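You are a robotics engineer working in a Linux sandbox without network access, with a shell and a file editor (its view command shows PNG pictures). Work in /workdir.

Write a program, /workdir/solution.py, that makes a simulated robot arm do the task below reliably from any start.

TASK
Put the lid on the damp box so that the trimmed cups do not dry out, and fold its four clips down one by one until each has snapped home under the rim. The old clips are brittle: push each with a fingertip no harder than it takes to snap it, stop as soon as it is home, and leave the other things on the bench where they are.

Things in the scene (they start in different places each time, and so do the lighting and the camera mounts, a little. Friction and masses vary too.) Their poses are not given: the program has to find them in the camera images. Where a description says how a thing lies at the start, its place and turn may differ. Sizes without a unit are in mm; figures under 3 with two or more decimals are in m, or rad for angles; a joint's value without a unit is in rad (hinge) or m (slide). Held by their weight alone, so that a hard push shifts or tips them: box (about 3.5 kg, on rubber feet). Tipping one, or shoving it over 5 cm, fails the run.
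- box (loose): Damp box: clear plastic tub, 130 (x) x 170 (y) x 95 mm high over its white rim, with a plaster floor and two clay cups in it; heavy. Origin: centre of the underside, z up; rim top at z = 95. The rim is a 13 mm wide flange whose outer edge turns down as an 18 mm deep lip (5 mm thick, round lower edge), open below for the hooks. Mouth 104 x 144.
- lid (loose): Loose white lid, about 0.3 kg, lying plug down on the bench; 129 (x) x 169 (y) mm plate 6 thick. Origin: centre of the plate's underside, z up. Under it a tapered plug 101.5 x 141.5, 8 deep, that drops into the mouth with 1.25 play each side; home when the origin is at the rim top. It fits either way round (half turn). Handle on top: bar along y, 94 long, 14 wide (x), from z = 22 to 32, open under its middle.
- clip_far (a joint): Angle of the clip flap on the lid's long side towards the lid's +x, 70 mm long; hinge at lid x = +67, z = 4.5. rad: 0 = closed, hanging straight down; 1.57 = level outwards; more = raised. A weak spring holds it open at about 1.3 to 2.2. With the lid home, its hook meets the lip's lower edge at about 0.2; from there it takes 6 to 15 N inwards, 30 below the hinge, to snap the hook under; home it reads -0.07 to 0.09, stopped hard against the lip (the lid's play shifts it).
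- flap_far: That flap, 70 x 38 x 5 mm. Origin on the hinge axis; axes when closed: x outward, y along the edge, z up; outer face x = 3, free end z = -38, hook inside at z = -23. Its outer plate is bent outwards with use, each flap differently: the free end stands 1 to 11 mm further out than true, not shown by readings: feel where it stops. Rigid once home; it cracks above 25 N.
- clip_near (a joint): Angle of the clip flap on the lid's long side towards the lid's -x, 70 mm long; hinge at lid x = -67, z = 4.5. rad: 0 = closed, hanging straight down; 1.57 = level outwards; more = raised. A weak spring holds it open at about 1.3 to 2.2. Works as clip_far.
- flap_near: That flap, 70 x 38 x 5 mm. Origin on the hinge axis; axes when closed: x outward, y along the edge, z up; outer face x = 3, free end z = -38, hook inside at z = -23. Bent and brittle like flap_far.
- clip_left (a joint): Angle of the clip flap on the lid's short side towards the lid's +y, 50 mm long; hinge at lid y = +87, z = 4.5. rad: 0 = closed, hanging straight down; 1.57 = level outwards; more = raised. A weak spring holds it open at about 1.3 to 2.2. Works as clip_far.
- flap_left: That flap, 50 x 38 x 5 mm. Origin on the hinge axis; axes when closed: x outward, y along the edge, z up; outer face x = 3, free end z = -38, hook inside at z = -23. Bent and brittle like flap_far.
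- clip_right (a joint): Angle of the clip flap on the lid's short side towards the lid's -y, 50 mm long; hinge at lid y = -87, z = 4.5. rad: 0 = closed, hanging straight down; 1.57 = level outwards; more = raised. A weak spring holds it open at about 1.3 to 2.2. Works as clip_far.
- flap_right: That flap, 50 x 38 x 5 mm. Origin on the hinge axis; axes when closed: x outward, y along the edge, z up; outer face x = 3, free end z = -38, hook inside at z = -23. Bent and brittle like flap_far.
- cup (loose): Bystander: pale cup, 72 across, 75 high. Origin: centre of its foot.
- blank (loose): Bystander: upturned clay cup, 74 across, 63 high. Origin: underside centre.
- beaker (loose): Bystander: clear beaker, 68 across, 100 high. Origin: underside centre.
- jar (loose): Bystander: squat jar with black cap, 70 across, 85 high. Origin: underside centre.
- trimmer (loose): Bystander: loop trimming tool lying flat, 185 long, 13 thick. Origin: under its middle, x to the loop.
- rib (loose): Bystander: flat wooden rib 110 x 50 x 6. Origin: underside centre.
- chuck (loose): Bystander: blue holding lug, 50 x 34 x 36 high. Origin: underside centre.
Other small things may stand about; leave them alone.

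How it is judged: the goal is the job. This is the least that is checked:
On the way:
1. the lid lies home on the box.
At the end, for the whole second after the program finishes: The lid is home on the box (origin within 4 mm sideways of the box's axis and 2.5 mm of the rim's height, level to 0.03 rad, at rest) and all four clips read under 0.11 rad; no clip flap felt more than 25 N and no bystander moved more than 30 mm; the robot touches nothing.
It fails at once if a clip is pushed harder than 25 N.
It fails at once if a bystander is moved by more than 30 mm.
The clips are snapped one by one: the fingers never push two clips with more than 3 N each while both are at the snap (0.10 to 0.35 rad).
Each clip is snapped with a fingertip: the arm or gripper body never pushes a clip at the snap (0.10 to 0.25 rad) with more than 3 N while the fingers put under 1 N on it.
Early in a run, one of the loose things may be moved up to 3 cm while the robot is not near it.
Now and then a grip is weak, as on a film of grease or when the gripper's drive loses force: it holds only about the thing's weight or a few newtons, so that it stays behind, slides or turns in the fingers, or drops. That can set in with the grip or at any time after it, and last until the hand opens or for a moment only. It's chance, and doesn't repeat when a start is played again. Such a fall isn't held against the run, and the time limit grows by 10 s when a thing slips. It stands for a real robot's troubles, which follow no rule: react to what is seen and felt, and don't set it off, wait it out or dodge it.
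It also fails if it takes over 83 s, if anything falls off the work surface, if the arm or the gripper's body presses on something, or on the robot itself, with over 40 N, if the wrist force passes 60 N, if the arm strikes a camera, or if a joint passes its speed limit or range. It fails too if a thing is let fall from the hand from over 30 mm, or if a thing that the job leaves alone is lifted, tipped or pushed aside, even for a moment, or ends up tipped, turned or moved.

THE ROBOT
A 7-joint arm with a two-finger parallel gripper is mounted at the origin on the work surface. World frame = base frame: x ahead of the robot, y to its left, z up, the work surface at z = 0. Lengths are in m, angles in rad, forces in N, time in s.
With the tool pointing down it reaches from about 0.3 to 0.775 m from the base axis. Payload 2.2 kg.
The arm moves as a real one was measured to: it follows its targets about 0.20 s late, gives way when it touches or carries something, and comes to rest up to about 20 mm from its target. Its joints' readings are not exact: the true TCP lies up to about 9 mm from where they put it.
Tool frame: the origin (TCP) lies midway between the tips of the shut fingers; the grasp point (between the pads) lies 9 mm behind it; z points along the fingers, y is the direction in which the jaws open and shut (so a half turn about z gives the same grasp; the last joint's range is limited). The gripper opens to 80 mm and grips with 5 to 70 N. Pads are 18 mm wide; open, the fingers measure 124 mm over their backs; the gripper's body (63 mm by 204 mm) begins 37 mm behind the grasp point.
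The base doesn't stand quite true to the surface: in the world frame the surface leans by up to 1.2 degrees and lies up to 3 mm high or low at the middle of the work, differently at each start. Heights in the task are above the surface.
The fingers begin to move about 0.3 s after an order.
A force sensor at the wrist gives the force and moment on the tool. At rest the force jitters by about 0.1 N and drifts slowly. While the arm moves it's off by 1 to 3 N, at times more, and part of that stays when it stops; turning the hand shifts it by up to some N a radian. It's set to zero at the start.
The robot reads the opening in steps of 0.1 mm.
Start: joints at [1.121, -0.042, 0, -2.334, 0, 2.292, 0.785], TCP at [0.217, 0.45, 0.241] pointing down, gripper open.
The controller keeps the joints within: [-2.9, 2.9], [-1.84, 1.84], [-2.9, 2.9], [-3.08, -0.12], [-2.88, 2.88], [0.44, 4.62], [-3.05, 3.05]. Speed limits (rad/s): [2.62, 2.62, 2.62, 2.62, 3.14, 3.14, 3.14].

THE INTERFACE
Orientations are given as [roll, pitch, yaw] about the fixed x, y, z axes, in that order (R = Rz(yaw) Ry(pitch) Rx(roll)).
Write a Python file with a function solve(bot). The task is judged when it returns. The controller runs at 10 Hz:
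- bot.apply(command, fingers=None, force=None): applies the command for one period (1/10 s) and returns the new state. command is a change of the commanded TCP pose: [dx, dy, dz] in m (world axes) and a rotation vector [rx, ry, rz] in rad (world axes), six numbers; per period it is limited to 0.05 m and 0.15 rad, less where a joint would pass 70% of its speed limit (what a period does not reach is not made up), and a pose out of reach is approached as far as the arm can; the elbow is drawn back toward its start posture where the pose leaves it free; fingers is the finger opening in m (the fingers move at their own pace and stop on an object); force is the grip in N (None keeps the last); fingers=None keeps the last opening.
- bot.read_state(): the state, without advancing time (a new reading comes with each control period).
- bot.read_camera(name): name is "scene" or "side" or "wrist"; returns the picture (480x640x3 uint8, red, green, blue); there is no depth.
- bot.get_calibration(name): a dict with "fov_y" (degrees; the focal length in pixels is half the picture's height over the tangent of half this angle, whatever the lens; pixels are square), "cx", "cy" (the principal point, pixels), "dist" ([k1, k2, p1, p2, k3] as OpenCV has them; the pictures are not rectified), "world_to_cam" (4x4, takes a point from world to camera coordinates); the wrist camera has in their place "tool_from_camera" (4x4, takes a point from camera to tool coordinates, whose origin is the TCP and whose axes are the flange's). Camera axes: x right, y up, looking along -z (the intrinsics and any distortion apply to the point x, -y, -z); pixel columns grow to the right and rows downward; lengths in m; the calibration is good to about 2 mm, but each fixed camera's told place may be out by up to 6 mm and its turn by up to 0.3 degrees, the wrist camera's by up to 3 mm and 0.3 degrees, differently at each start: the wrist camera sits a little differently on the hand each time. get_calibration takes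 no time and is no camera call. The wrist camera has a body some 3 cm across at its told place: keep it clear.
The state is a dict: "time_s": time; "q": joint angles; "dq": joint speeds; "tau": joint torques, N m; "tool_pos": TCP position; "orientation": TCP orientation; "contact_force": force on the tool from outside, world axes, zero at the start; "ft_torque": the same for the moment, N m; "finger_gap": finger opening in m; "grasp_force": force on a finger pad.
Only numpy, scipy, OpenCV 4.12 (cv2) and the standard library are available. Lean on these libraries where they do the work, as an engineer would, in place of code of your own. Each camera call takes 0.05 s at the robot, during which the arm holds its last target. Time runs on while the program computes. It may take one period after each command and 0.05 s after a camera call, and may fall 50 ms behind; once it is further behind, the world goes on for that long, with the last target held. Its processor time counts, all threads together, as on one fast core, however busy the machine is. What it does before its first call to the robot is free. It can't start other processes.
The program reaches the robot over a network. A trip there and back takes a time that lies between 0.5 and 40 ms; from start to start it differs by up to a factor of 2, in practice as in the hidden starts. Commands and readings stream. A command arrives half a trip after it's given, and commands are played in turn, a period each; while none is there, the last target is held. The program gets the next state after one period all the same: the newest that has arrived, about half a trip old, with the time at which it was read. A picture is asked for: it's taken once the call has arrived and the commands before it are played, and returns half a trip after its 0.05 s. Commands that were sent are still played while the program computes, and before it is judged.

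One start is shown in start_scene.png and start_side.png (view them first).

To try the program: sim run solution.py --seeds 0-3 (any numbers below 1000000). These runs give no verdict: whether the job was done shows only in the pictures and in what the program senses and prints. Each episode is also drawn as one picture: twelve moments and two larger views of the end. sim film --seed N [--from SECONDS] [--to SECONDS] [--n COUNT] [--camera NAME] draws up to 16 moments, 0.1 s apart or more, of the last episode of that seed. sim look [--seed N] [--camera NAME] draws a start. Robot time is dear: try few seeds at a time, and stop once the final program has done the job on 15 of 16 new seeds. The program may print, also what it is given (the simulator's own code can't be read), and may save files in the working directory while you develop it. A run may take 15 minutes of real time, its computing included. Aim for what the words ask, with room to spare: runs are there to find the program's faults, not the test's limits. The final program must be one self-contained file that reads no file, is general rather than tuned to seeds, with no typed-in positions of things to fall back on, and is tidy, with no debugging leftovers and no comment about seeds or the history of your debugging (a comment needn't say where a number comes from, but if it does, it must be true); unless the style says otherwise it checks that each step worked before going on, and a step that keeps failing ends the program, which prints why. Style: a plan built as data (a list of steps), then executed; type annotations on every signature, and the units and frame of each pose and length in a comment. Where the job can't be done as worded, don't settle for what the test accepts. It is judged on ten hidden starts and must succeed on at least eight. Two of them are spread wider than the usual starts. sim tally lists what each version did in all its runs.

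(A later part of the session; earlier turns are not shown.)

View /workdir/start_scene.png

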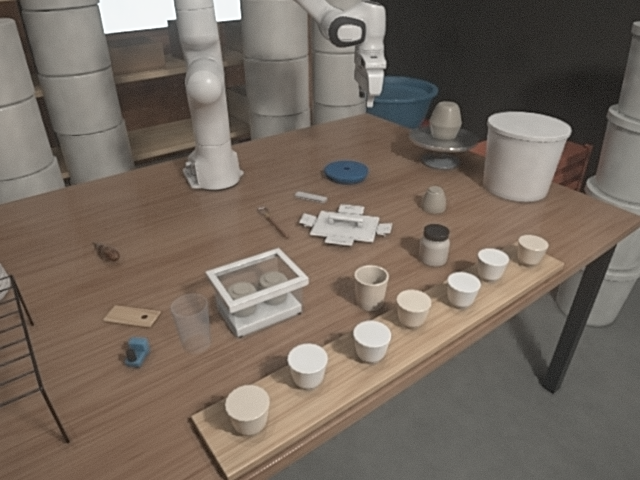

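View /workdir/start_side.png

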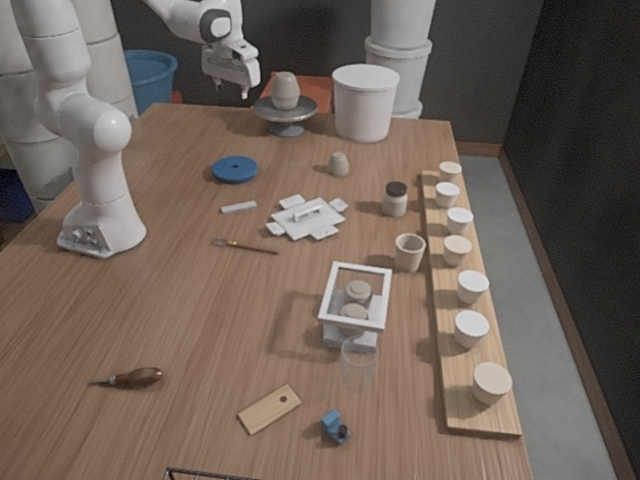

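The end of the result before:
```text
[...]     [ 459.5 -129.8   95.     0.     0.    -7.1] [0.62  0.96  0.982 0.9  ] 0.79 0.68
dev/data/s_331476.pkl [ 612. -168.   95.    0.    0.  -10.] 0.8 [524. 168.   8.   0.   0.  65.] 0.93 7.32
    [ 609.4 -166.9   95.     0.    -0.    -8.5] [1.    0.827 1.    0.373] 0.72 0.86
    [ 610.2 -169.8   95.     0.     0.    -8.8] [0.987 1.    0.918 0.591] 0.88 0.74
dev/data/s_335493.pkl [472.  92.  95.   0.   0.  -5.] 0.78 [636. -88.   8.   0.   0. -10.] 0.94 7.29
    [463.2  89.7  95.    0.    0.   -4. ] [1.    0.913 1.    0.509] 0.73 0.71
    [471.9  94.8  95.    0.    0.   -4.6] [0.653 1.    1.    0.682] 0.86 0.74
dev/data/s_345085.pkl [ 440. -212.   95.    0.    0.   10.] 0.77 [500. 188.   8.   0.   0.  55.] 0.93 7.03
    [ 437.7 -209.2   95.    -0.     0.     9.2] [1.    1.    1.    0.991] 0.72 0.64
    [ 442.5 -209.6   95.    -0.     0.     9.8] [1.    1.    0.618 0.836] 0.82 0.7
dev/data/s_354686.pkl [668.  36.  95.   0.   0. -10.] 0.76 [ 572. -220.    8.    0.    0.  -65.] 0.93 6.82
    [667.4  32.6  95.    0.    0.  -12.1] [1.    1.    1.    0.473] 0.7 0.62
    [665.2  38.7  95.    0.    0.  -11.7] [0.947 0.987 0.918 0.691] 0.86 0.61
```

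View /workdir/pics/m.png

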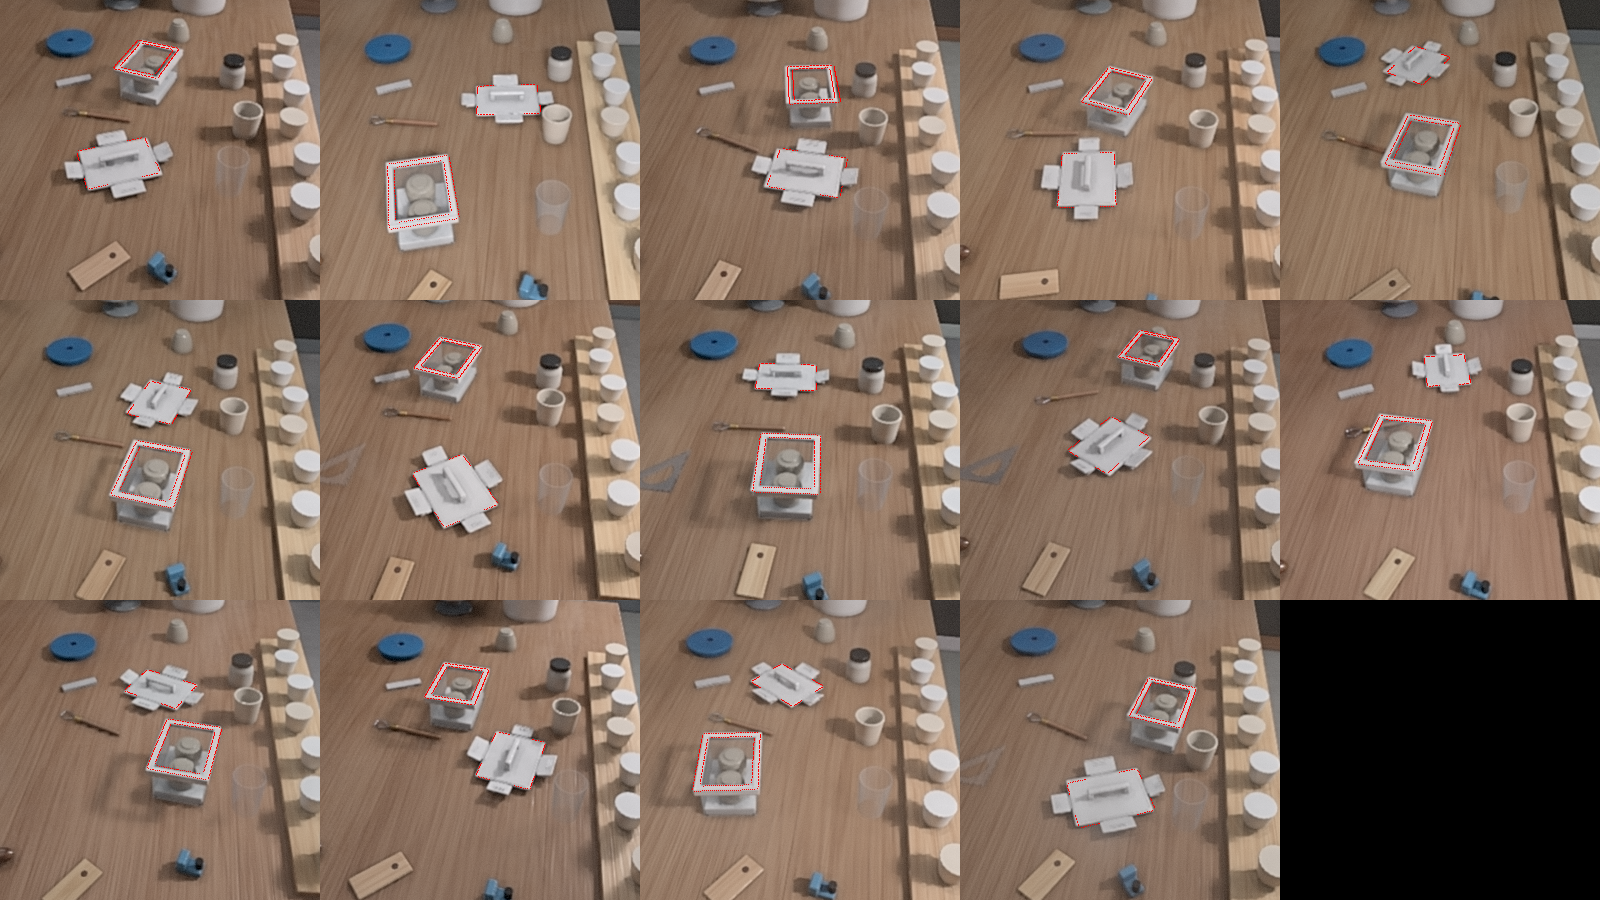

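```bash
cd /workdir; cat > dev/probe3.py <<'E'
import numpy as np, pickle
from scipy.spatial.transform import Rotation as Ro
np.set_printoptions(precision=1,suppress=True,linewidth=200)
def solve(bot):
    s=bot.read_state(); log=[]
    st={'p':np.array(s['tool_pos']),'R':Ro.from_euler('xyz',s['orientation']),'s':s,'c':np.zeros(6)}
    def step(d,**k):
        st['s']=bot.apply(list(d),**k); st['c']=st['c']+d; log.append((np.array(d),st['s']))
    def err(p,R):
        s=st['s']; return np.r_[p-s['tool_pos'],(R*Ro.from_euler('xyz',s['orientation']).inv()).as_rotvec()]
    def go(p,yaw,T,**k):
        R1=Ro.from_euler('xyz',[np.pi,0,yaw]); d=np.r_[np.array(p)-st['p'],(R1*st['R'].inv()).as_rotvec()]
        n=int(T*10); u=np.linspace(0,1,n+1); u=3*u**2-2*u**3
        for a in np.diff(u): step(d*a,**k)
        st['p']=np.array(p); st['R']=R1
        for i in range(3): step(np.zeros(6))
    def settle(g,n,dith=0):
        print('settle',g,dith)
        for i in range(n):
            e=err(st['p'],st['R']); print('  ',e*1e3)
            step(g*e+dith*np.array([1,1,1,4,4,4])*(-1)**i*(1 if i in(0,n-1) else 2))
    go([.33,.2,.2],0,1.5,fingers=0.0); settle(.3,14)
    go([.5,.0,.22],1.5,1.5); settle(.6,14)
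    go([.5,.0,.16],1.5,.8); settle(.6,10)
    go([.5,.2,.22],0,1.5); settle(.4,14,.002)
    go([.5,.2,.16],0,.8); settle(.4,10,.002)
    print('ramp x')
    p0=st['s']['tool_pos']
    for d in [1]*12+[-1]*20+[1]*14:
        step(np.array([d*.001,0,0,0,0,0])); print('  ',d,err(p0,st['R'])*-1e3,st['s']['contact_force'])
    go([.36,-.2,.16],0,1.5); go([.36,-.2,.03],0,1.2); settle(.3,5)
    f0=st['s']['contact_force']; print('press')
    for i in range(40):
        step(np.array([0,0,-.0015,0,0,0])); f=st['s']['contact_force']-f0; print('  ',i*1.5,st['s']['tool_pos']*1e3,f)
        if f[2]>15: break
    for i in range(5): step(np.zeros(6)); print('  ',st['s']['tool_pos']*1e3,st['s']['contact_force']-f0)
    for i in range(8): step(np.array([0,0,.004,0,0,0])); print('  ',st['s']['tool_pos']*1e3,st['s']['contact_force']-f0)
    pickle.dump(log,open('/workdir/dev/data/p3.pkl','wb'))
E
sim run dev/probe3.py --seeds 7
```

```text
seed 7: ran (27.82 s)
  peaks (forces smoothed over 0.04 s; joint_speed as a share of its limit): {'wrist_N': 18.91, 'joint_speed': 0.64}
  printed:
    settle 0.3 0
       [ -0.3  -1.3   2.7   9.8 -24.7 -13.8]
       [ -0.2  -1.4   2.7   9.9 -24.2 -11.4]
       [ -0.3  -1.7   2.6   9.5 -21.7  -9.4]
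       [ -0.6  -1.9   2.3   7.9 -16.7  -6.4]
       [ -0.7  -1.7   1.8   5.4 -11.   -3.3]
       [-0.6 -1.1  1.1  2.8 -5.3 -0.4]
       [-0.4 -0.5  0.3  0.5 -0.5  1.6]
       [-0.   0.2 -0.4 -1.   3.2  2.6]
       [ 0.3  0.7 -0.9 -1.7  5.7  3.2]
       [ 0.6  1.1 -1.2 -1.4  7.1  3.3]
       [ 0.8  1.3 -1.3 -0.7  7.8  3.1]
       [ 0.8  1.3 -1.3  0.2  8.4  2.7]
       [ 0.8  1.2 -1.4  1.   9.   2.2]
       [ 0.8  1.2 -1.4  1.7  9.5  1.9]
    settle 0.6 0
       [  5.    1.2  -0.  -11.8  -5.2  26.5]
       [  4.4   0.2   0.4 -10.3  -6.4  19.8]
       [ 3.8 -0.9  0.3 -9.4 -6.  12.6]
       [ 2.4 -1.9 -0.2 -8.2 -4.3  2.6]
       [ 0.3 -2.7 -0.7 -6.5 -2.2 -6.4]
       [ -1.7  -2.8  -1.   -4.7  -0.9 -12. ]
       [ -3.   -2.3  -0.8  -3.1  -0.5 -12.8]
       [ -3.4  -1.1  -0.1  -2.2  -1.6 -10.6]
       [-3.3  0.5  0.5 -1.8 -2.7 -7.6]
       [-3.3  2.1  0.6 -1.6 -2.9 -4.7]
       [-3.3  3.3  0.6 -0.6 -2.9 -3.6]
       [-3.2  3.5  0.7  0.6 -3.2 -4.4]
       [-2.6  2.7  1.2  2.2 -4.5 -3.9]
       [-1.7  0.8  2.2  3.7 -6.8 -2.7]
    settle 0.6 0
       [ 9.2 -1.7 -3.2 18.  -6.1  1.5]
       [ 9.  -1.7 -3.2 17.5 -5.4  1.8]
       [ 8.4 -1.5 -3.4 15.9 -2.8  4. ]
       [ 7.  -1.4 -3.2  9.2  2.  11.5]
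       [ 4.3 -0.8 -2.3 -0.1  5.6 14.5]
       [ 0.5  0.4 -0.8 -8.4  7.  13.1]
       [ -3.5   1.8   1.2 -12.6   6.5   7.9]
       [ -6.8   2.7   3.3 -12.3   5.3   1.2]
       [ -8.6   2.2   5.  -11.9   3.5  -3.2]
       [ -8.7   0.2   5.8 -12.2   2.3  -7.1]
    settle 0.4 0.002
       [  4.   -0.7  -1.9  -6.9  -6.1 -32.7]
       [  3.9  -0.8  -1.4  -6.6  -6.9 -27.4]
       [  3.4  -1.   -1.3  -6.2  -8.3 -24.5]
       [  2.3  -0.9  -1.2  -3.1  -7.3 -13.6]
       [ 1.9 -0.5 -0.4  0.9 -7.1 -3.1]
       [ 0.8 -0.4 -0.   3.5 -6.1  5.7]
       [ 0.4  0.2  0.7  6.6 -5.9 11.7]
       [-0.6  0.4  0.6  7.5 -4.9 14.2]
       [-0.9  0.8  0.6  8.7 -4.4 16. ]
       [-1.4  0.7  0.3  8.5 -3.5 15.9]
       [-1.5  0.7  0.2  8.6 -3.3 15.5]
       [-1.7  0.7  0.1  8.4 -2.6 15.2]
       [-1.8  0.6  0.   8.2 -2.2 12. ]
       [-2.   0.5 -0.   7.7 -0.9  7.9]
    settle 0.4 0.002
       [-0.8  0.1 -0.4  2.8  0.8 -8.6]
       [-1.   0.1 -0.5  2.5  1.5 -8.6]
       [ -1.    0.   -0.5   2.    1.4 -10.9]
       [ -1.1  -0.   -0.5   1.3   2.2 -11.4]
       [ -1.   -0.   -0.3   0.5   2.6 -10.7]
       [-1.1 -0.  -0.2 -0.2  2.7 -9.7]
       [-0.8  0.1  0.1 -0.9  2.4 -8.5]
       [-0.7  0.1  0.2 -1.7  2.  -6.8]
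       [-0.4  0.2  0.5 -2.   1.3 -5.2]
       [-0.3  0.2  0.6 -2.6  0.8 -2.9]
    ramp x
       1 [-0.   0.1  0.   3.1  0.   0.5] [-0.  -0.9 -0.2]
       1 [-0.1  0.2 -0.   3.1  0.   0.7] [-0.  -0.7 -0. ]
       1 [-0.1  0.2 -0.   3.1  0.   0.6] [-0.  -0.8  0. ]
       1 [-0.   0.   0.   3.1 -0.   0.4] [-0.1 -0.9  0.1]
       1 [ 0.1 -0.2  0.   3.  -0.  -0. ] [-0.1 -0.9  0.1]
       1 [ 0.2 -0.5  0.   2.9 -0.1 -0.5] [-0.3 -0.9  0.1]
       1 [ 0.4 -0.8  0.1  2.8 -0.3 -1.1] [-0.5 -0.9 -0.2]
       1 [ 0.7 -0.9  0.3  3.  -0.9 -1.6] [-0.1 -0.7 -0. ]
       1 [ 1.4 -0.9  0.8  3.4 -2.1 -2.1] [-0.3 -1.  -0.2]
       1 [ 2.1 -1.   1.3  3.7 -3.4 -2.5] [-0.3 -0.8 -0.1]
       1 [ 2.9 -0.9  1.9  4.2 -4.7 -3. ] [-0.  -1.   0.2]
       1 [ 3.8 -0.9  2.1  4.5 -5.8 -3.5] [-0.4 -1.  -0. ]
       -1 [ 4.7 -0.8  2.2  4.7 -6.6 -4. ] [-0.  -1.   0.4]
       -1 [ 5.3 -0.7  2.   4.8 -6.7 -4.2] [ 0.  -0.7 -0. ]
       -1 [ 5.3 -0.7  1.7  4.6 -6.3 -4.3] [-0.1 -1.  -0.2]
       -1 [ 5.3 -0.7  1.7  4.6 -6.3 -4.2] [ 0.1 -1.   0.1]
       -1 [ 5.3 -0.7  1.7  4.6 -6.3 -4.2] [-0.  -0.9  0.1]
       -1 [ 5.3 -0.7  1.7  4.6 -6.3 -4.2] [-0.2 -0.8 -0.1]
       -1 [ 5.3 -0.7  1.7  4.6 -6.3 -4. ] [-0.1 -0.9 -0.2]
       -1 [ 5.2 -0.4  1.7  4.6 -6.3 -3.6] [ 0.1 -0.9 -0.2]
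       -1 [ 5.1 -0.1  1.7  4.6 -6.3 -3. ] [-0.2 -0.8 -0.1]
       -1 [ 4.9  0.2  1.6  4.6 -6.1 -2.4] [-0.1 -0.7  0.2]
       -1 [ 4.4  0.4  1.3  4.3 -5.4 -1.8] [-0.1 -1.   0.1]
       -1 [ 3.8  0.4  0.8  3.8 -4.2 -1.2] [-0.  -0.4 -0.3]
       -1 [ 3.   0.5  0.2  3.3 -2.9 -0.6] [-0.1 -0.6 -0.2]
       -1 [ 2.3  0.5 -0.4  2.7 -1.5 -0. ] [-0.1 -0.8  0.1]
       -1 [ 1.6  0.6 -0.9  2.2 -0.2  0.5] [ 0.  -1.   0.1]
       -1 [ 0.8  0.6 -1.5  1.7  1.1  1. ] [-0.1 -0.7  0.1]
       -1 [ 0.1  0.7 -2.   1.2  2.3  1.1] [ 0.2 -0.6 -0.1]
       -1 [-0.6  0.8 -2.5  0.7  3.6  1.1] [ 0.1 -0.8 -0.1]
       -1 [-1.4  0.9 -3.1  0.2  4.9  1.1] [ 0.  -0.9 -0.2]
       -1 [-2.2  0.9 -3.4 -0.3  6.1  1.2] [ 0.  -0.9 -0.1]
       1 [-3.1  0.9 -3.6 -0.7  6.9  1.2] [ 0.1 -1.  -0.1]
       1 [-3.8  0.9 -3.5 -0.8  7.1  1.2] [-0.1 -0.9 -0.1]
       1 [-3.8  0.9 -3.3 -0.7  6.8  1.2] [ 0.2 -0.8  0.2]
       1 [-3.7  1.  -3.2 -0.6  6.7  1.3] [-0.1 -0.7 -0.1]
       1 [-3.7  1.  -3.2 -0.6  6.7  1.2] [ 0.2 -1.  -0.2]
       1 [-3.7  1.  -3.2 -0.6  6.7  1.2] [-0.1 -0.8  0. ]
       1 [-3.7  1.  -3.2 -0.6  6.7  1.2] [-0.3 -1.  -0. ]
       1 [-3.7  0.9 -3.2 -0.6  6.7  1.2] [-0.2 -0.6 -0.1]
       1 [-3.7  0.8 -3.2 -0.7  6.7  0.9] [ 0.1 -0.7  0. ]
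       1 [-3.5  0.6 -3.1 -0.7  6.5  0.6] [-0.2 -0.9  0.2]
       1 [-3.1  0.4 -2.9 -0.5  5.8 -0.1] [-0.1 -0.6 -0. ]
       1 [-2.4  0.4 -2.4 -0.2  4.6 -0.6] [-0.2 -0.7 -0.1]
       1 [-1.7  0.4 -1.8  0.3  3.2 -1.1] [-0.3 -0.9 -0.3]
       1 [-0.9  0.4 -1.2  0.7  1.8 -1.6] [-0.3 -0.8  0.3]
    settle 0.3 0
       [ -0.4  -8.   -3.1 -18.9  -7.6  19.4]
       [ -1.2  -7.7  -3.1 -19.8  -6.1  20.3]
       [ -1.9  -7.2  -3.3 -19.4  -3.2  21.1]
       [ -2.3  -5.9  -3.5 -17.    0.8  20.8]
       [ -2.2  -3.8  -3.2 -13.    3.9  17.9]
    press
       0.0 [ 361.  -200.    31.3] [ 0.1 -0.7  0. ]
       1.5 [ 360.2 -201.1   30. ] [-0.  -0.4  0.1]
       3.0 [ 359.7 -201.6   28.7] [ 0.3 -0.4 -0.2]
       4.5 [ 359.3 -201.6   27.3] [ 0.1 -0.1  0.1]
       6.0 [ 359.2 -201.6   25.9] [ 0.5  0.1 -0.1]
       7.5 [ 359.1 -201.6   24.5] [0.1 0.  0.1]
       9.0 [ 359.1 -201.8   23. ] [0.1 0.4 0.2]
       10.5 [ 359.  -201.9   21.5] [-0.  -0.3  0.1]
       12.0 [ 359.  -202.1   20.1] [-0.1  0.1  0.3]
       13.5 [ 358.9 -202.3   18.6] [0.1 0.2 0. ]
       15.0 [ 358.9 -202.4   17.1] [-0.1 -0.5 -0.3]
       16.5 [ 358.8 -202.5   15.6] [-0.2 -0.2 -0.1]
       18.0 [ 358.7 -202.7   14.2] [-0.2 -0.  -0.3]
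       19.5 [ 358.7 -202.8   12.7] [ 0.1 -0.1 -0.1]
       21.0 [ 358.7 -202.9   11.2] [ 0.2 -0.2 -0.2]
       22.5 [ 358.7 -203.     9.8] [ 0.1 -0.2 -0.4]
       24.0 [ 358.7 -203.     8.3] [ 0.3 -0.2 -0.2]
       25.5 [ 358.7 -203.     6.8] [ 0.  -0.1 -0.3]
       27.0 [ 358.7 -203.     5.3] [ 0.  -0.3 -0.1]
       28.5 [ 358.7 -203.1    3.8] [ 0.4 -0.2 -0. ]
       30.0 [ 358.7 -203.1    2.3] [ 0.  -0.   0.3]
       31.5 [ 358.7 -203.1    0.9] [ 0.  -0.3 -0.1]
       33.0 [ 358.7 -203.2   -0.6] [-0.1 -0.4 -0.2]
       34.5 [ 358.8 -203.2   -0.8] [-4.1  2.2  9.8]
       36.0 [ 358.8 -203.2   -0.9] [-4.4  2.1 10.8]
       37.5 [ 358.8 -203.2   -0.9] [-4.8  2.4 11.7]
       39.0 [ 358.8 -203.2   -0.9] [-5.4  2.7 12.5]
       40.5 [ 358.8 -203.2   -0.9] [-5.8  2.6 13.9]
       42.0 [ 358.8 -203.2   -0.9] [-5.9  2.6 14.6]
       43.5 [ 358.8 -203.2   -0.9] [-6.1  2.9 15.2]
       [ 358.8 -203.2   -0.9] [-6.   3.  15.3]
       [ 358.8 -203.2   -0.9] [-5.9  2.7 15.2]
       [ 358.8 -203.2   -0.9] [-5.8  3.  15.6]
       [ 358.8 -203.2   -0.9] [-5.9  2.9 15.9]
       [ 358.7 -203.2   -0.9] [-6.1  2.8 16.4]
       [ 358.7 -203.2   -0.9] [-6.4  3.2 16.9]
       [ 358.7 -203.2   -0.9] [-6.7  3.2 17.6]
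       [ 358.8 -203.2   -0.9] [-6.6  3.  14.7]
       [ 358.8 -203.3   -0.9] [-5.7  2.4 11.8]
       [ 358.9 -203.3   -0.8] [-5.2  1.9  8.5]
       [ 358.9 -203.3   -0.7] [-2.2 -0.   2.6]
       [ 359.6 -203.5   -0.4] [-0.   0.1  0.1]
       [ 361.  -204.     0.7] [ 0.2 -0.4 -0.4]
seed 7 drawn, picture: /workdir/pics/film_15_7.png
1 run
```

```bash
cd /workdir; cat > dev/model.py <<'E'
import numpy as np, pickle
from scipy.spatial.transform import Rotation as Ro
from scipy.optimize import least_squares
np.set_printoptions(precision=4,suppress=True,linewidth=200)
DH=[(0,.333,0),(0,0,-np.pi/2),(0,.316,np.pi/2),(.0825,0,np.pi/2),(-.0825,.384,-np.pi/2),(0,0,np.pi/2),(.088,0,np.pi/2)]
TOOL=np.eye(4); TOOL[:3,:3]=Ro.from_euler('z',-np.pi/4).as_matrix(); TOOL[2,3]=.107+.1124
def fk(q):
    T=np.eye(4);Z=[];P=[]
    for (a,d,al),t in zip(DH,q):
        ca,sa,c,s=np.cos(al),np.sin(al),np.cos(t),np.sin(t)
        T=T@np.array([[c,-s,0,a],[s*ca,c*ca,-sa,-d*sa],[s*sa,c*sa,ca,d*ca],[0,0,0,1]]);Z.append(T[:3,2]);P.append(T[:3,3])
    T=T@TOOL;Z=np.array(Z)
    return T,np.vstack([np.cross(Z,T[:3,3]-np.array(P)).T,Z.T])
Q0=np.array([1.121,-.042,0,-2.334,0,2.292,.785])
def ik(q,d,k):
    T,J=fk(q); p=T[:3,3]+d[:3]; R=Ro.from_rotvec(d[3:]).as_matrix()@T[:3,:3]
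    q=q+k*(np.eye(7)-np.linalg.pinv(J)@J)@(Q0-q)
    for i in range(3):
        T,J=fk(q); q=q+np.linalg.pinv(J)@np.r_[p-T[:3,3],Ro.from_matrix(R@T[:3,:3].T).as_rotvec()]
    return q
if __name__=='__main__':
    L=pickle.load(open('dev/data/p3.pkl','rb'))[:-50]
    s=L[50][1]; print(fk(s['q'])[0][:3,3]-s['tool_pos'])
    Q=np.array([s['q'] for d,s in L]); T=np.array([s['time_s'] for d,s in L]); print(T[:5])
    for k in (0,.02,.05,.1,.2):
        q=Q[0].copy();QD=[]
        for d,s in L: q=ik(q,d,k); QD.append(q)
        QD=np.array(QD); print(k,np.abs(QD-Q)[[31,63,84,116,137]].mean(0))
    # targets consistent with the observed elbow: closest joint vector to the measured one
    q=Q[0].copy();QD=[]
    for i,(d,s) in enumerate(L):
        q=ik(q,d,0); J=fk(q)[1]; q2=q+(np.eye(7)-np.linalg.pinv(J)@J)@(Q[min(i+2,len(L)-1)]-q)
        Tt=fk(q)[0]
        for _ in range(2):
            T2,J=fk(q2); q2=q2+np.linalg.pinv(J)@np.r_[Tt[:3,3]-T2[:3,3],Ro.from_matrix(Tt[:3,:3]@T2[:3,:3].T).as_rotvec()]
        q=q2;QD.append(q)
    QD=np.array(QD)
    for i in range(0,len(L),2): print(i,((QD-Q)[i]*1e3).round(0),(L[i][1]['dq']*1e3).round(0))
E
python3 dev/model.py
```

```text
[-0.      0.     -0.0002]
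[0.0917 0.1917 0.2917 0.3917 0.4917]
0 [0.5427 0.029  0.544  0.0151 0.123  0.0157 0.0913]
0.02 [0.3714 0.0186 0.3721 0.0159 0.0738 0.0143 0.0565]
0.05 [0.3157 0.018  0.3163 0.0161 0.0615 0.0146 0.0477]
0.1 [0.2945 0.0182 0.295  0.0162 0.0572 0.0146 0.0446]
0.2 [0.2859 0.0184 0.2864 0.0162 0.0554 0.0146 0.0442]
0 [-3. -5. -2. -8. -0.  3.  9.] [-0. -0. -1. -0. -0. -0. -0.]
2 [-23. -43. -18. -59.  -2.  21.  65.] [-44.   0. -32. -57.  -0.   1. 142.]
4 [ -50.  -93.  -29. -116.   -9.   46.  115.] [-168. -129. -127. -251.   -1.   53.  374.]
6 [ -75. -114.  -30. -138.  -23.   56.  147.] [-291. -278. -173. -410.   -9.  119.  516.]
8 [ -93. -105.  -28. -127.  -30.   56.  151.] [-391. -308. -182. -436.  -87.  133.  592.]
10 [-98. -79. -21. -96. -29.  52. 132.] [-445. -247. -163. -357. -101.  126.  545.]
12 [-83. -50. -10. -62. -21.  44.  99.] [-414. -148. -114. -232.  -76.  103.  421.]
14 [-45. -31.   4. -35. -12.  33.  54.] [-284.  -63.  -35. -114.  -25.   66.  244.]
16 [-10. -23.   6. -22. -11.  25.  26.] [-58. -17.   0. -29.  -0.  19.  67.]
18 [-17. -28.  14. -25. -11.  30.  21.] [-16.   0.  26.  -2.   0.   3.  21.]
20 [-22. -38.  17. -33. -12.  36.  21.] [-64. -32.  65. -36.  -1.  61.  32.]
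22 [-20. -38.  14. -32. -11.  31.  17.] [-66. -59.  57. -50.   0.  50.  15.]
24 [-16. -30.  11. -26.  -8.  26.  12.] [-53. -49.  46. -38.  -0.  20.  -0.]
26 [-11. -20.   8. -19.  -3.  22.   8.] [-38. -17.  40. -13.  -0.   0.   0.]
28 [ -7. -13.   4. -13.   2.  20.   2.] [-28.   0.  34.   1.   0.   1.  -0.]
30 [-3. -7. -1. -9.  9. 18. -5.] [-22.   1.  26.   1.  -1.   1.   0.]
32 [ -5.  -2.  -8.  -4.  13.  15. -36.] [-18.  -1.  19.  -0.  -0.  -1.   0.]
34 [ -21.    8.  -50.   13.    2.    8. -201.] [ -84.   -0.   -5.   -0.   -0.   -0. -419.]
36 [ -23.   33.  -99.   50.  -16.   -6. -351.] [  -89.    -0.  -336.    51.     1.    -0. -1250.]
38 [ -20.   71. -108.   92.  -16.  -27. -436.] [ -103.   109.  -489.   197.   -47.    -0. -1787.]
40 [ -17.  101.  -95.  125.    5.  -47. -464.] [  -98.   243.  -473.   344.     1.   -89. -2019.]
42 [ -28.  116.  -57.  137.   43.  -52. -440.] [ -130.   329.  -350.   434.     9.  -138. -1952.]
44 [ -42.  107.  -15.  122.   53.  -47. -339.] [ -193.   357.  -146.   432.   180.  -141. -1681.]
46 [ -30.   65.    6.   75.   33.  -32. -168.] [ -189.   283.    -0.   318.   130.  -101. -1026.]
48 [-29.  25.  28.  32.  18. -19. -47.] [-141.  116.  107.  108.   29.  -31. -252.]
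50 [-29.  21.  29.  30.  11. -14. -35.] [-134.   18.  159.   14.    0.   -7.  -22.]
52 [-29.  26.  26.  36.  -1.  -9. -32.] [-131.   35.  153.   52.    0.    1.  -79.]
54 [-29.  21.  21.  26. -12.  -3. -14.] [-132.   47.  131.   52.   -0.    0.  -35.]
56 [-29.   8.  19.   9. -22.   3.   5.] [-136.   19.  108.    1.   -0.    0.    0.]
58 [-24.  -7.  21.  -7. -31.   8.  23.] [-130.    1.  102.    1.   -9.   -2.   -0.]
60 [-19. -21.  24. -22. -35.  14.  40.] [-104.   -0.  114.   -6.  -20.    0.   17.]
62 [-17. -35.  23. -33. -33.  19.  43.] [-76.  -0. 122. -26. -19.   0.  76.]
64 [-19. -33.  18. -34. -29.  28.  30.] [-76. -45. 101. -39.  -0.   1.  43.]
66 [-18.   4.  15. -39. -19.  68.  21.] [-88.   1.  79. -68.   1.  83.   0.]
68 [-15.  44.  14. -29.  -6.  92.  12.] [ -79.   79.   75. -142.   -1.  246.   -0.]
70 [-15.  48.  14. -13.   3.  79.   5.] [-72. 208.  77. -84.  -0. 279.  -1.]
72 [-14.  15.  12.  -6.   3.  42.   5.] [-67. 153.  71.  -7.   0. 139.  -1.]
74 [-13.  -0.  11.  -6.   2.  29.   7.] [-62.   7.  61.   0.   0.  11.  -0.]
76 [-24.  33.  14.  25.  44.  34. -38.] [-75.   5.  64.   0.  66.  50.  -0.]
78 [-28.  54.  17.  49.  47.  23. -62.] [-104.  102.   67.   91.  180.   38. -169.]
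80 [-17.  41.  14.  39.  13.  11. -37.] [ -91.  143.   62.  132.   56.    0. -136.]
82 [  0.   0.   5.   5. -19.   2.   3.] [-20.  56.  47.  39.   0.   0.  -3.]
84 [  3. -40.  -1. -27. -50.  -9.  40.] [  1.  -1.  39.  -2. -56.  -4.   0.]
86 [  4. -41.  12. -21. -38. -17. 120.] [ -0. -53.  30. -30. -55. -21. 179.]
88 [ 26. -41.  25.  -8. -38. -33. 271.] [  1. -65. 137.   0. -38. -66. 795.]
90 [ 51. -35.  25.  14. -34. -53. 381.] [ 179.  -97.  129.   -0.  -34. -103. 1418.]
92 [ 55. -20.  24.  41. -28. -67. 427.] [ 253.  -73.  140.  100.  -23. -178. 1779.]
94 [ 52.  -4.  20.  57. -21. -70. 415.] [ 250.  -18.  131.  178.   -8. -205. 1844.]
96 [ 44.   8.  12.  61. -17. -63. 347.] [ 223.   -0.  101.  192.   -1. -194. 1652.]
98 [ 29.  16.   3.  54. -14. -48. 225.] [ 168.    0.   56.  157.    1. -150. 1209.]
100 [  7.  18.  -2.  34. -14. -29.  75.] [ 75.   5.   8.  73.   1. -66. 515.]
102 [  2.  15.  -2.  27. -14. -23.  27.] [ 1. 17.  3. 12. -0. -3. 81.]
104 [  3.  14.  -5.  15. -37.  -3.  65.] [ -1.  33.  -1.  62.  -0. -44.  33.]
106 [  3.  13.  -6.  12. -35.   5.  56.] [ 0. 39.  1. 45. -1.  3. 32.]
108 [  2.   8.  -6.   6. -28.  12.  35.] [ 1. 29. -4. 39. -1.  7. -1.]
110 [  1.   2.  -4.  -2. -20.  20.  16.] [ 1.  7. -1. 23. -1.  5. -1.]
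112 [ -0.  -3.  -2. -10. -12.  27.  -1.] [ -1.  -0.  -1.  11.   0.   5. -20.]
114 [ -1.  -8.  -1. -18.  -5.  34. -14.] [   0.   -0.    1.    2.   -0.    5. -104.]
116 [ -3.  -7.   1. -10.  17.  24. -36.] [   0.    0.   -1.   -1.    7.   -4. -133.]
118 [ -4.   8.   2. -17.  17.  44. -26.] [ -0.  -1.   1. -12.  -0.  29.  -8.]
120 [ -4.  39.   3. -21.  15.  74. -25.] [ -0.  76.  -0. -84.   0. 177.  -1.]
122 [ -5.  48.   3. -14.  14.  76. -24.] [  0. 194.   0. -84.  -0. 269.  -0.]
124 [ -6.  26.   4.  -6.  13.  48. -23.] [ -0. 187.   1. -33.  -0. 205.   0.]
126 [ -6.   1.   4.  -4.  13.  23. -23.] [ 0. 55.  0. -0.  0. 50.  0.]
128 [-10.   2.   8.   9.  30.   6. -41.] [ 0.  1.  0.  0. -0.  7. -1.]
130 [ -9.   1.   7.   7.  32.   6. -31.] [  6.   1.  -8. -19.  -1.  59.   0.]
132 [ -8.   0.   7.   6.  32.   3. -24.] [  8.  -0. -11. -20.   0.  39.  -0.]
134 [ -6.  -1.   6.   6.  30.   0. -17.] [  9.   0. -14. -19.   1.  20.  32.]
136 [ -5.  -2.   5.   8.  27.  -3. -13.] [ 13.  -1. -15. -15.   0.   3.  60.]
138 [-0. -4.  1. -2.  9.  9.  7.] [ 1.  1.  1. -0. -0.  0. -0.]
140 [-1.  1. -0.  5.  9.  7.  6.] [-0.  1. -1. -1. -0.  0. -0.]
142 [-1.  5. -0. 11. 10.  5.  4.] [ 0. -1. -5.  0.  1.  1. -0.]
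144 [-2. 10. -0. 18. 10.  3.  3.] [-0.  0. -5.  3. -0. -0.  1.]
146 [-2. 14. -0. 23. 10.  1.  2.] [-0.  0. -5. 14.  0. -0. -0.]
148 [-3. 19. -0. 26. 10. -2.  0.] [-1.  7. -5. 18. -0. -0. -0.]
150 [-3. 16.  1. 22. 10. -2.  0.] [-1. 21. -5. 29. -0.  1. -0.]
152 [-2.  9.  1. 13. 10.  1.  1.] [-1.  2.  0. -0. -0.  0.  1.]
154 [-1.  4.  2.  6. 10.  3.  3.] [ 0. -0. -0.  0.  0. -1. -0.]
156 [ 0. -1.  2. -1. 10.  5.  4.] [ 4.  0. -0.  0. -0. -0. -0.]
158 [ 1. -5.  2. -8. 10.  7.  5.] [ 6. -1. -0. -1.  0.  0. -1.]
160 [  1. -10.   2. -13.  10.   9.   7.] [  6.   0.  -0. -11.   0.   0.  -0.]
162 [  1. -14.   2. -17.  11.  11.   8.] [  5.   0.  -0. -14.  -0.  -0.  -0.]
164 [  1. -19.   2. -21.  11.  14.   9.] [  6.  -1.   0. -15.   1.   1.   1.]
166 [  2. -23.   2. -25.  11.  16.  10.] [  6.  -0.   0. -14.  -0.   0.   6.]
168 [  2. -28.   2. -29.  11.  18.  10.] [  6.  -2.  -0. -16.  -1.   0.   7.]
170 [  1. -26.   2. -25.  11.  18.   8.] [  6. -18.   0. -25.  -1.  -0.   7.]
172 [ -1. -19.   1. -16.  11.  16.   7.] [-0. -3.  1. -0.  0.  1.  1.]
174 [ -2. -14.   1.  -9.  11.  14.   5.] [-0.  0.  0. -0.  0. -1.  0.]
176 [ -2. -10.  -0.  -3.  11.  11.   4.] [-0. -0. -0.  1. -0.  0.  0.]
178 [-3. -5. -1.  4. 11.  9.  2.] [ 1.  0. -4. -1.  0.  0. -0.]
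180 [-3. -1. -1. 10. 12.  7.  1.] [ 0.  0. -6. 10. -0. -1.  0.]
182 [-4.  4. -1. 14. 12.  5. -1.] [-0. -0. -5. 15.  0.  0. -0.]
184 [ -6.  -3.  -6.   2.  14.   8. -11.] [ 1. -0. -6. 12. -0.  1. -0.]
186 [-36. -62. -25. -84.  23.  34. -74.] [-19.  -5. -81. -34.   0.   1.  -7.]
188 [ -72. -132.  -49. -167.   27.   56. -147.] [-240. -229. -173. -396.   -0.  120. -388.]
190 [ -90. -155.  -75. -182.   15.   54. -187.] [-405. -427. -305. -588.   -0.  133. -678.]
192 [-105. -130.  -89. -141.  -15.   42. -198.] [-490. -446. -413. -543.   -1.   88. -852.]
194 [-105.  -77.  -83.  -76.  -34.   29. -183.] [-527. -312. -440. -336. -112.   36. -852.]
196 [ -84.  -27.  -54.  -23.  -19.   22. -148.] [-466. -129. -344. -106.  -75.    1. -745.]
198 [-46.  -8. -11.  -7.  -9.  19. -75.] [-321.   -4. -141.    1.    1.    2. -479.]
200 [-15.  -8.   9.  -6.  -7.  19. -22.] [ -79.   -0.    1.    1.    0.    1. -101.]
202 [-21.   0.  16.  -8.   1.  27. -22.] [-75.   1. 115.  -1.   0.  -0.  -0.]
204 [-18.  52.  13. -11.  34.  76. -46.] [-95.  19.  96. -50.  -1. 109. -21.]
206 [-18. 115.  23.   1.  82. 117. -76.] [ -74.  251.   92.  -83.  195.  346. -156.]
208 [-35. 147.  49.  20. 109. 125. -96.] [ -73.  465.  146.  -24.  372.  465. -268.]
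210 [-62. 141.  74.  36.  97. 108. -90.] [-149.  513.  252.   -0.  433.  478. -315.]
212 [-68. 104.  68.  45.  50.  70. -56.] [-218.  432.  285.   67.  276.  342. -214.]
214 [-33.  44.  27.  30.  24.  28. -34.] [-159.  242.  164.   83.   40.  141.  -44.]
```

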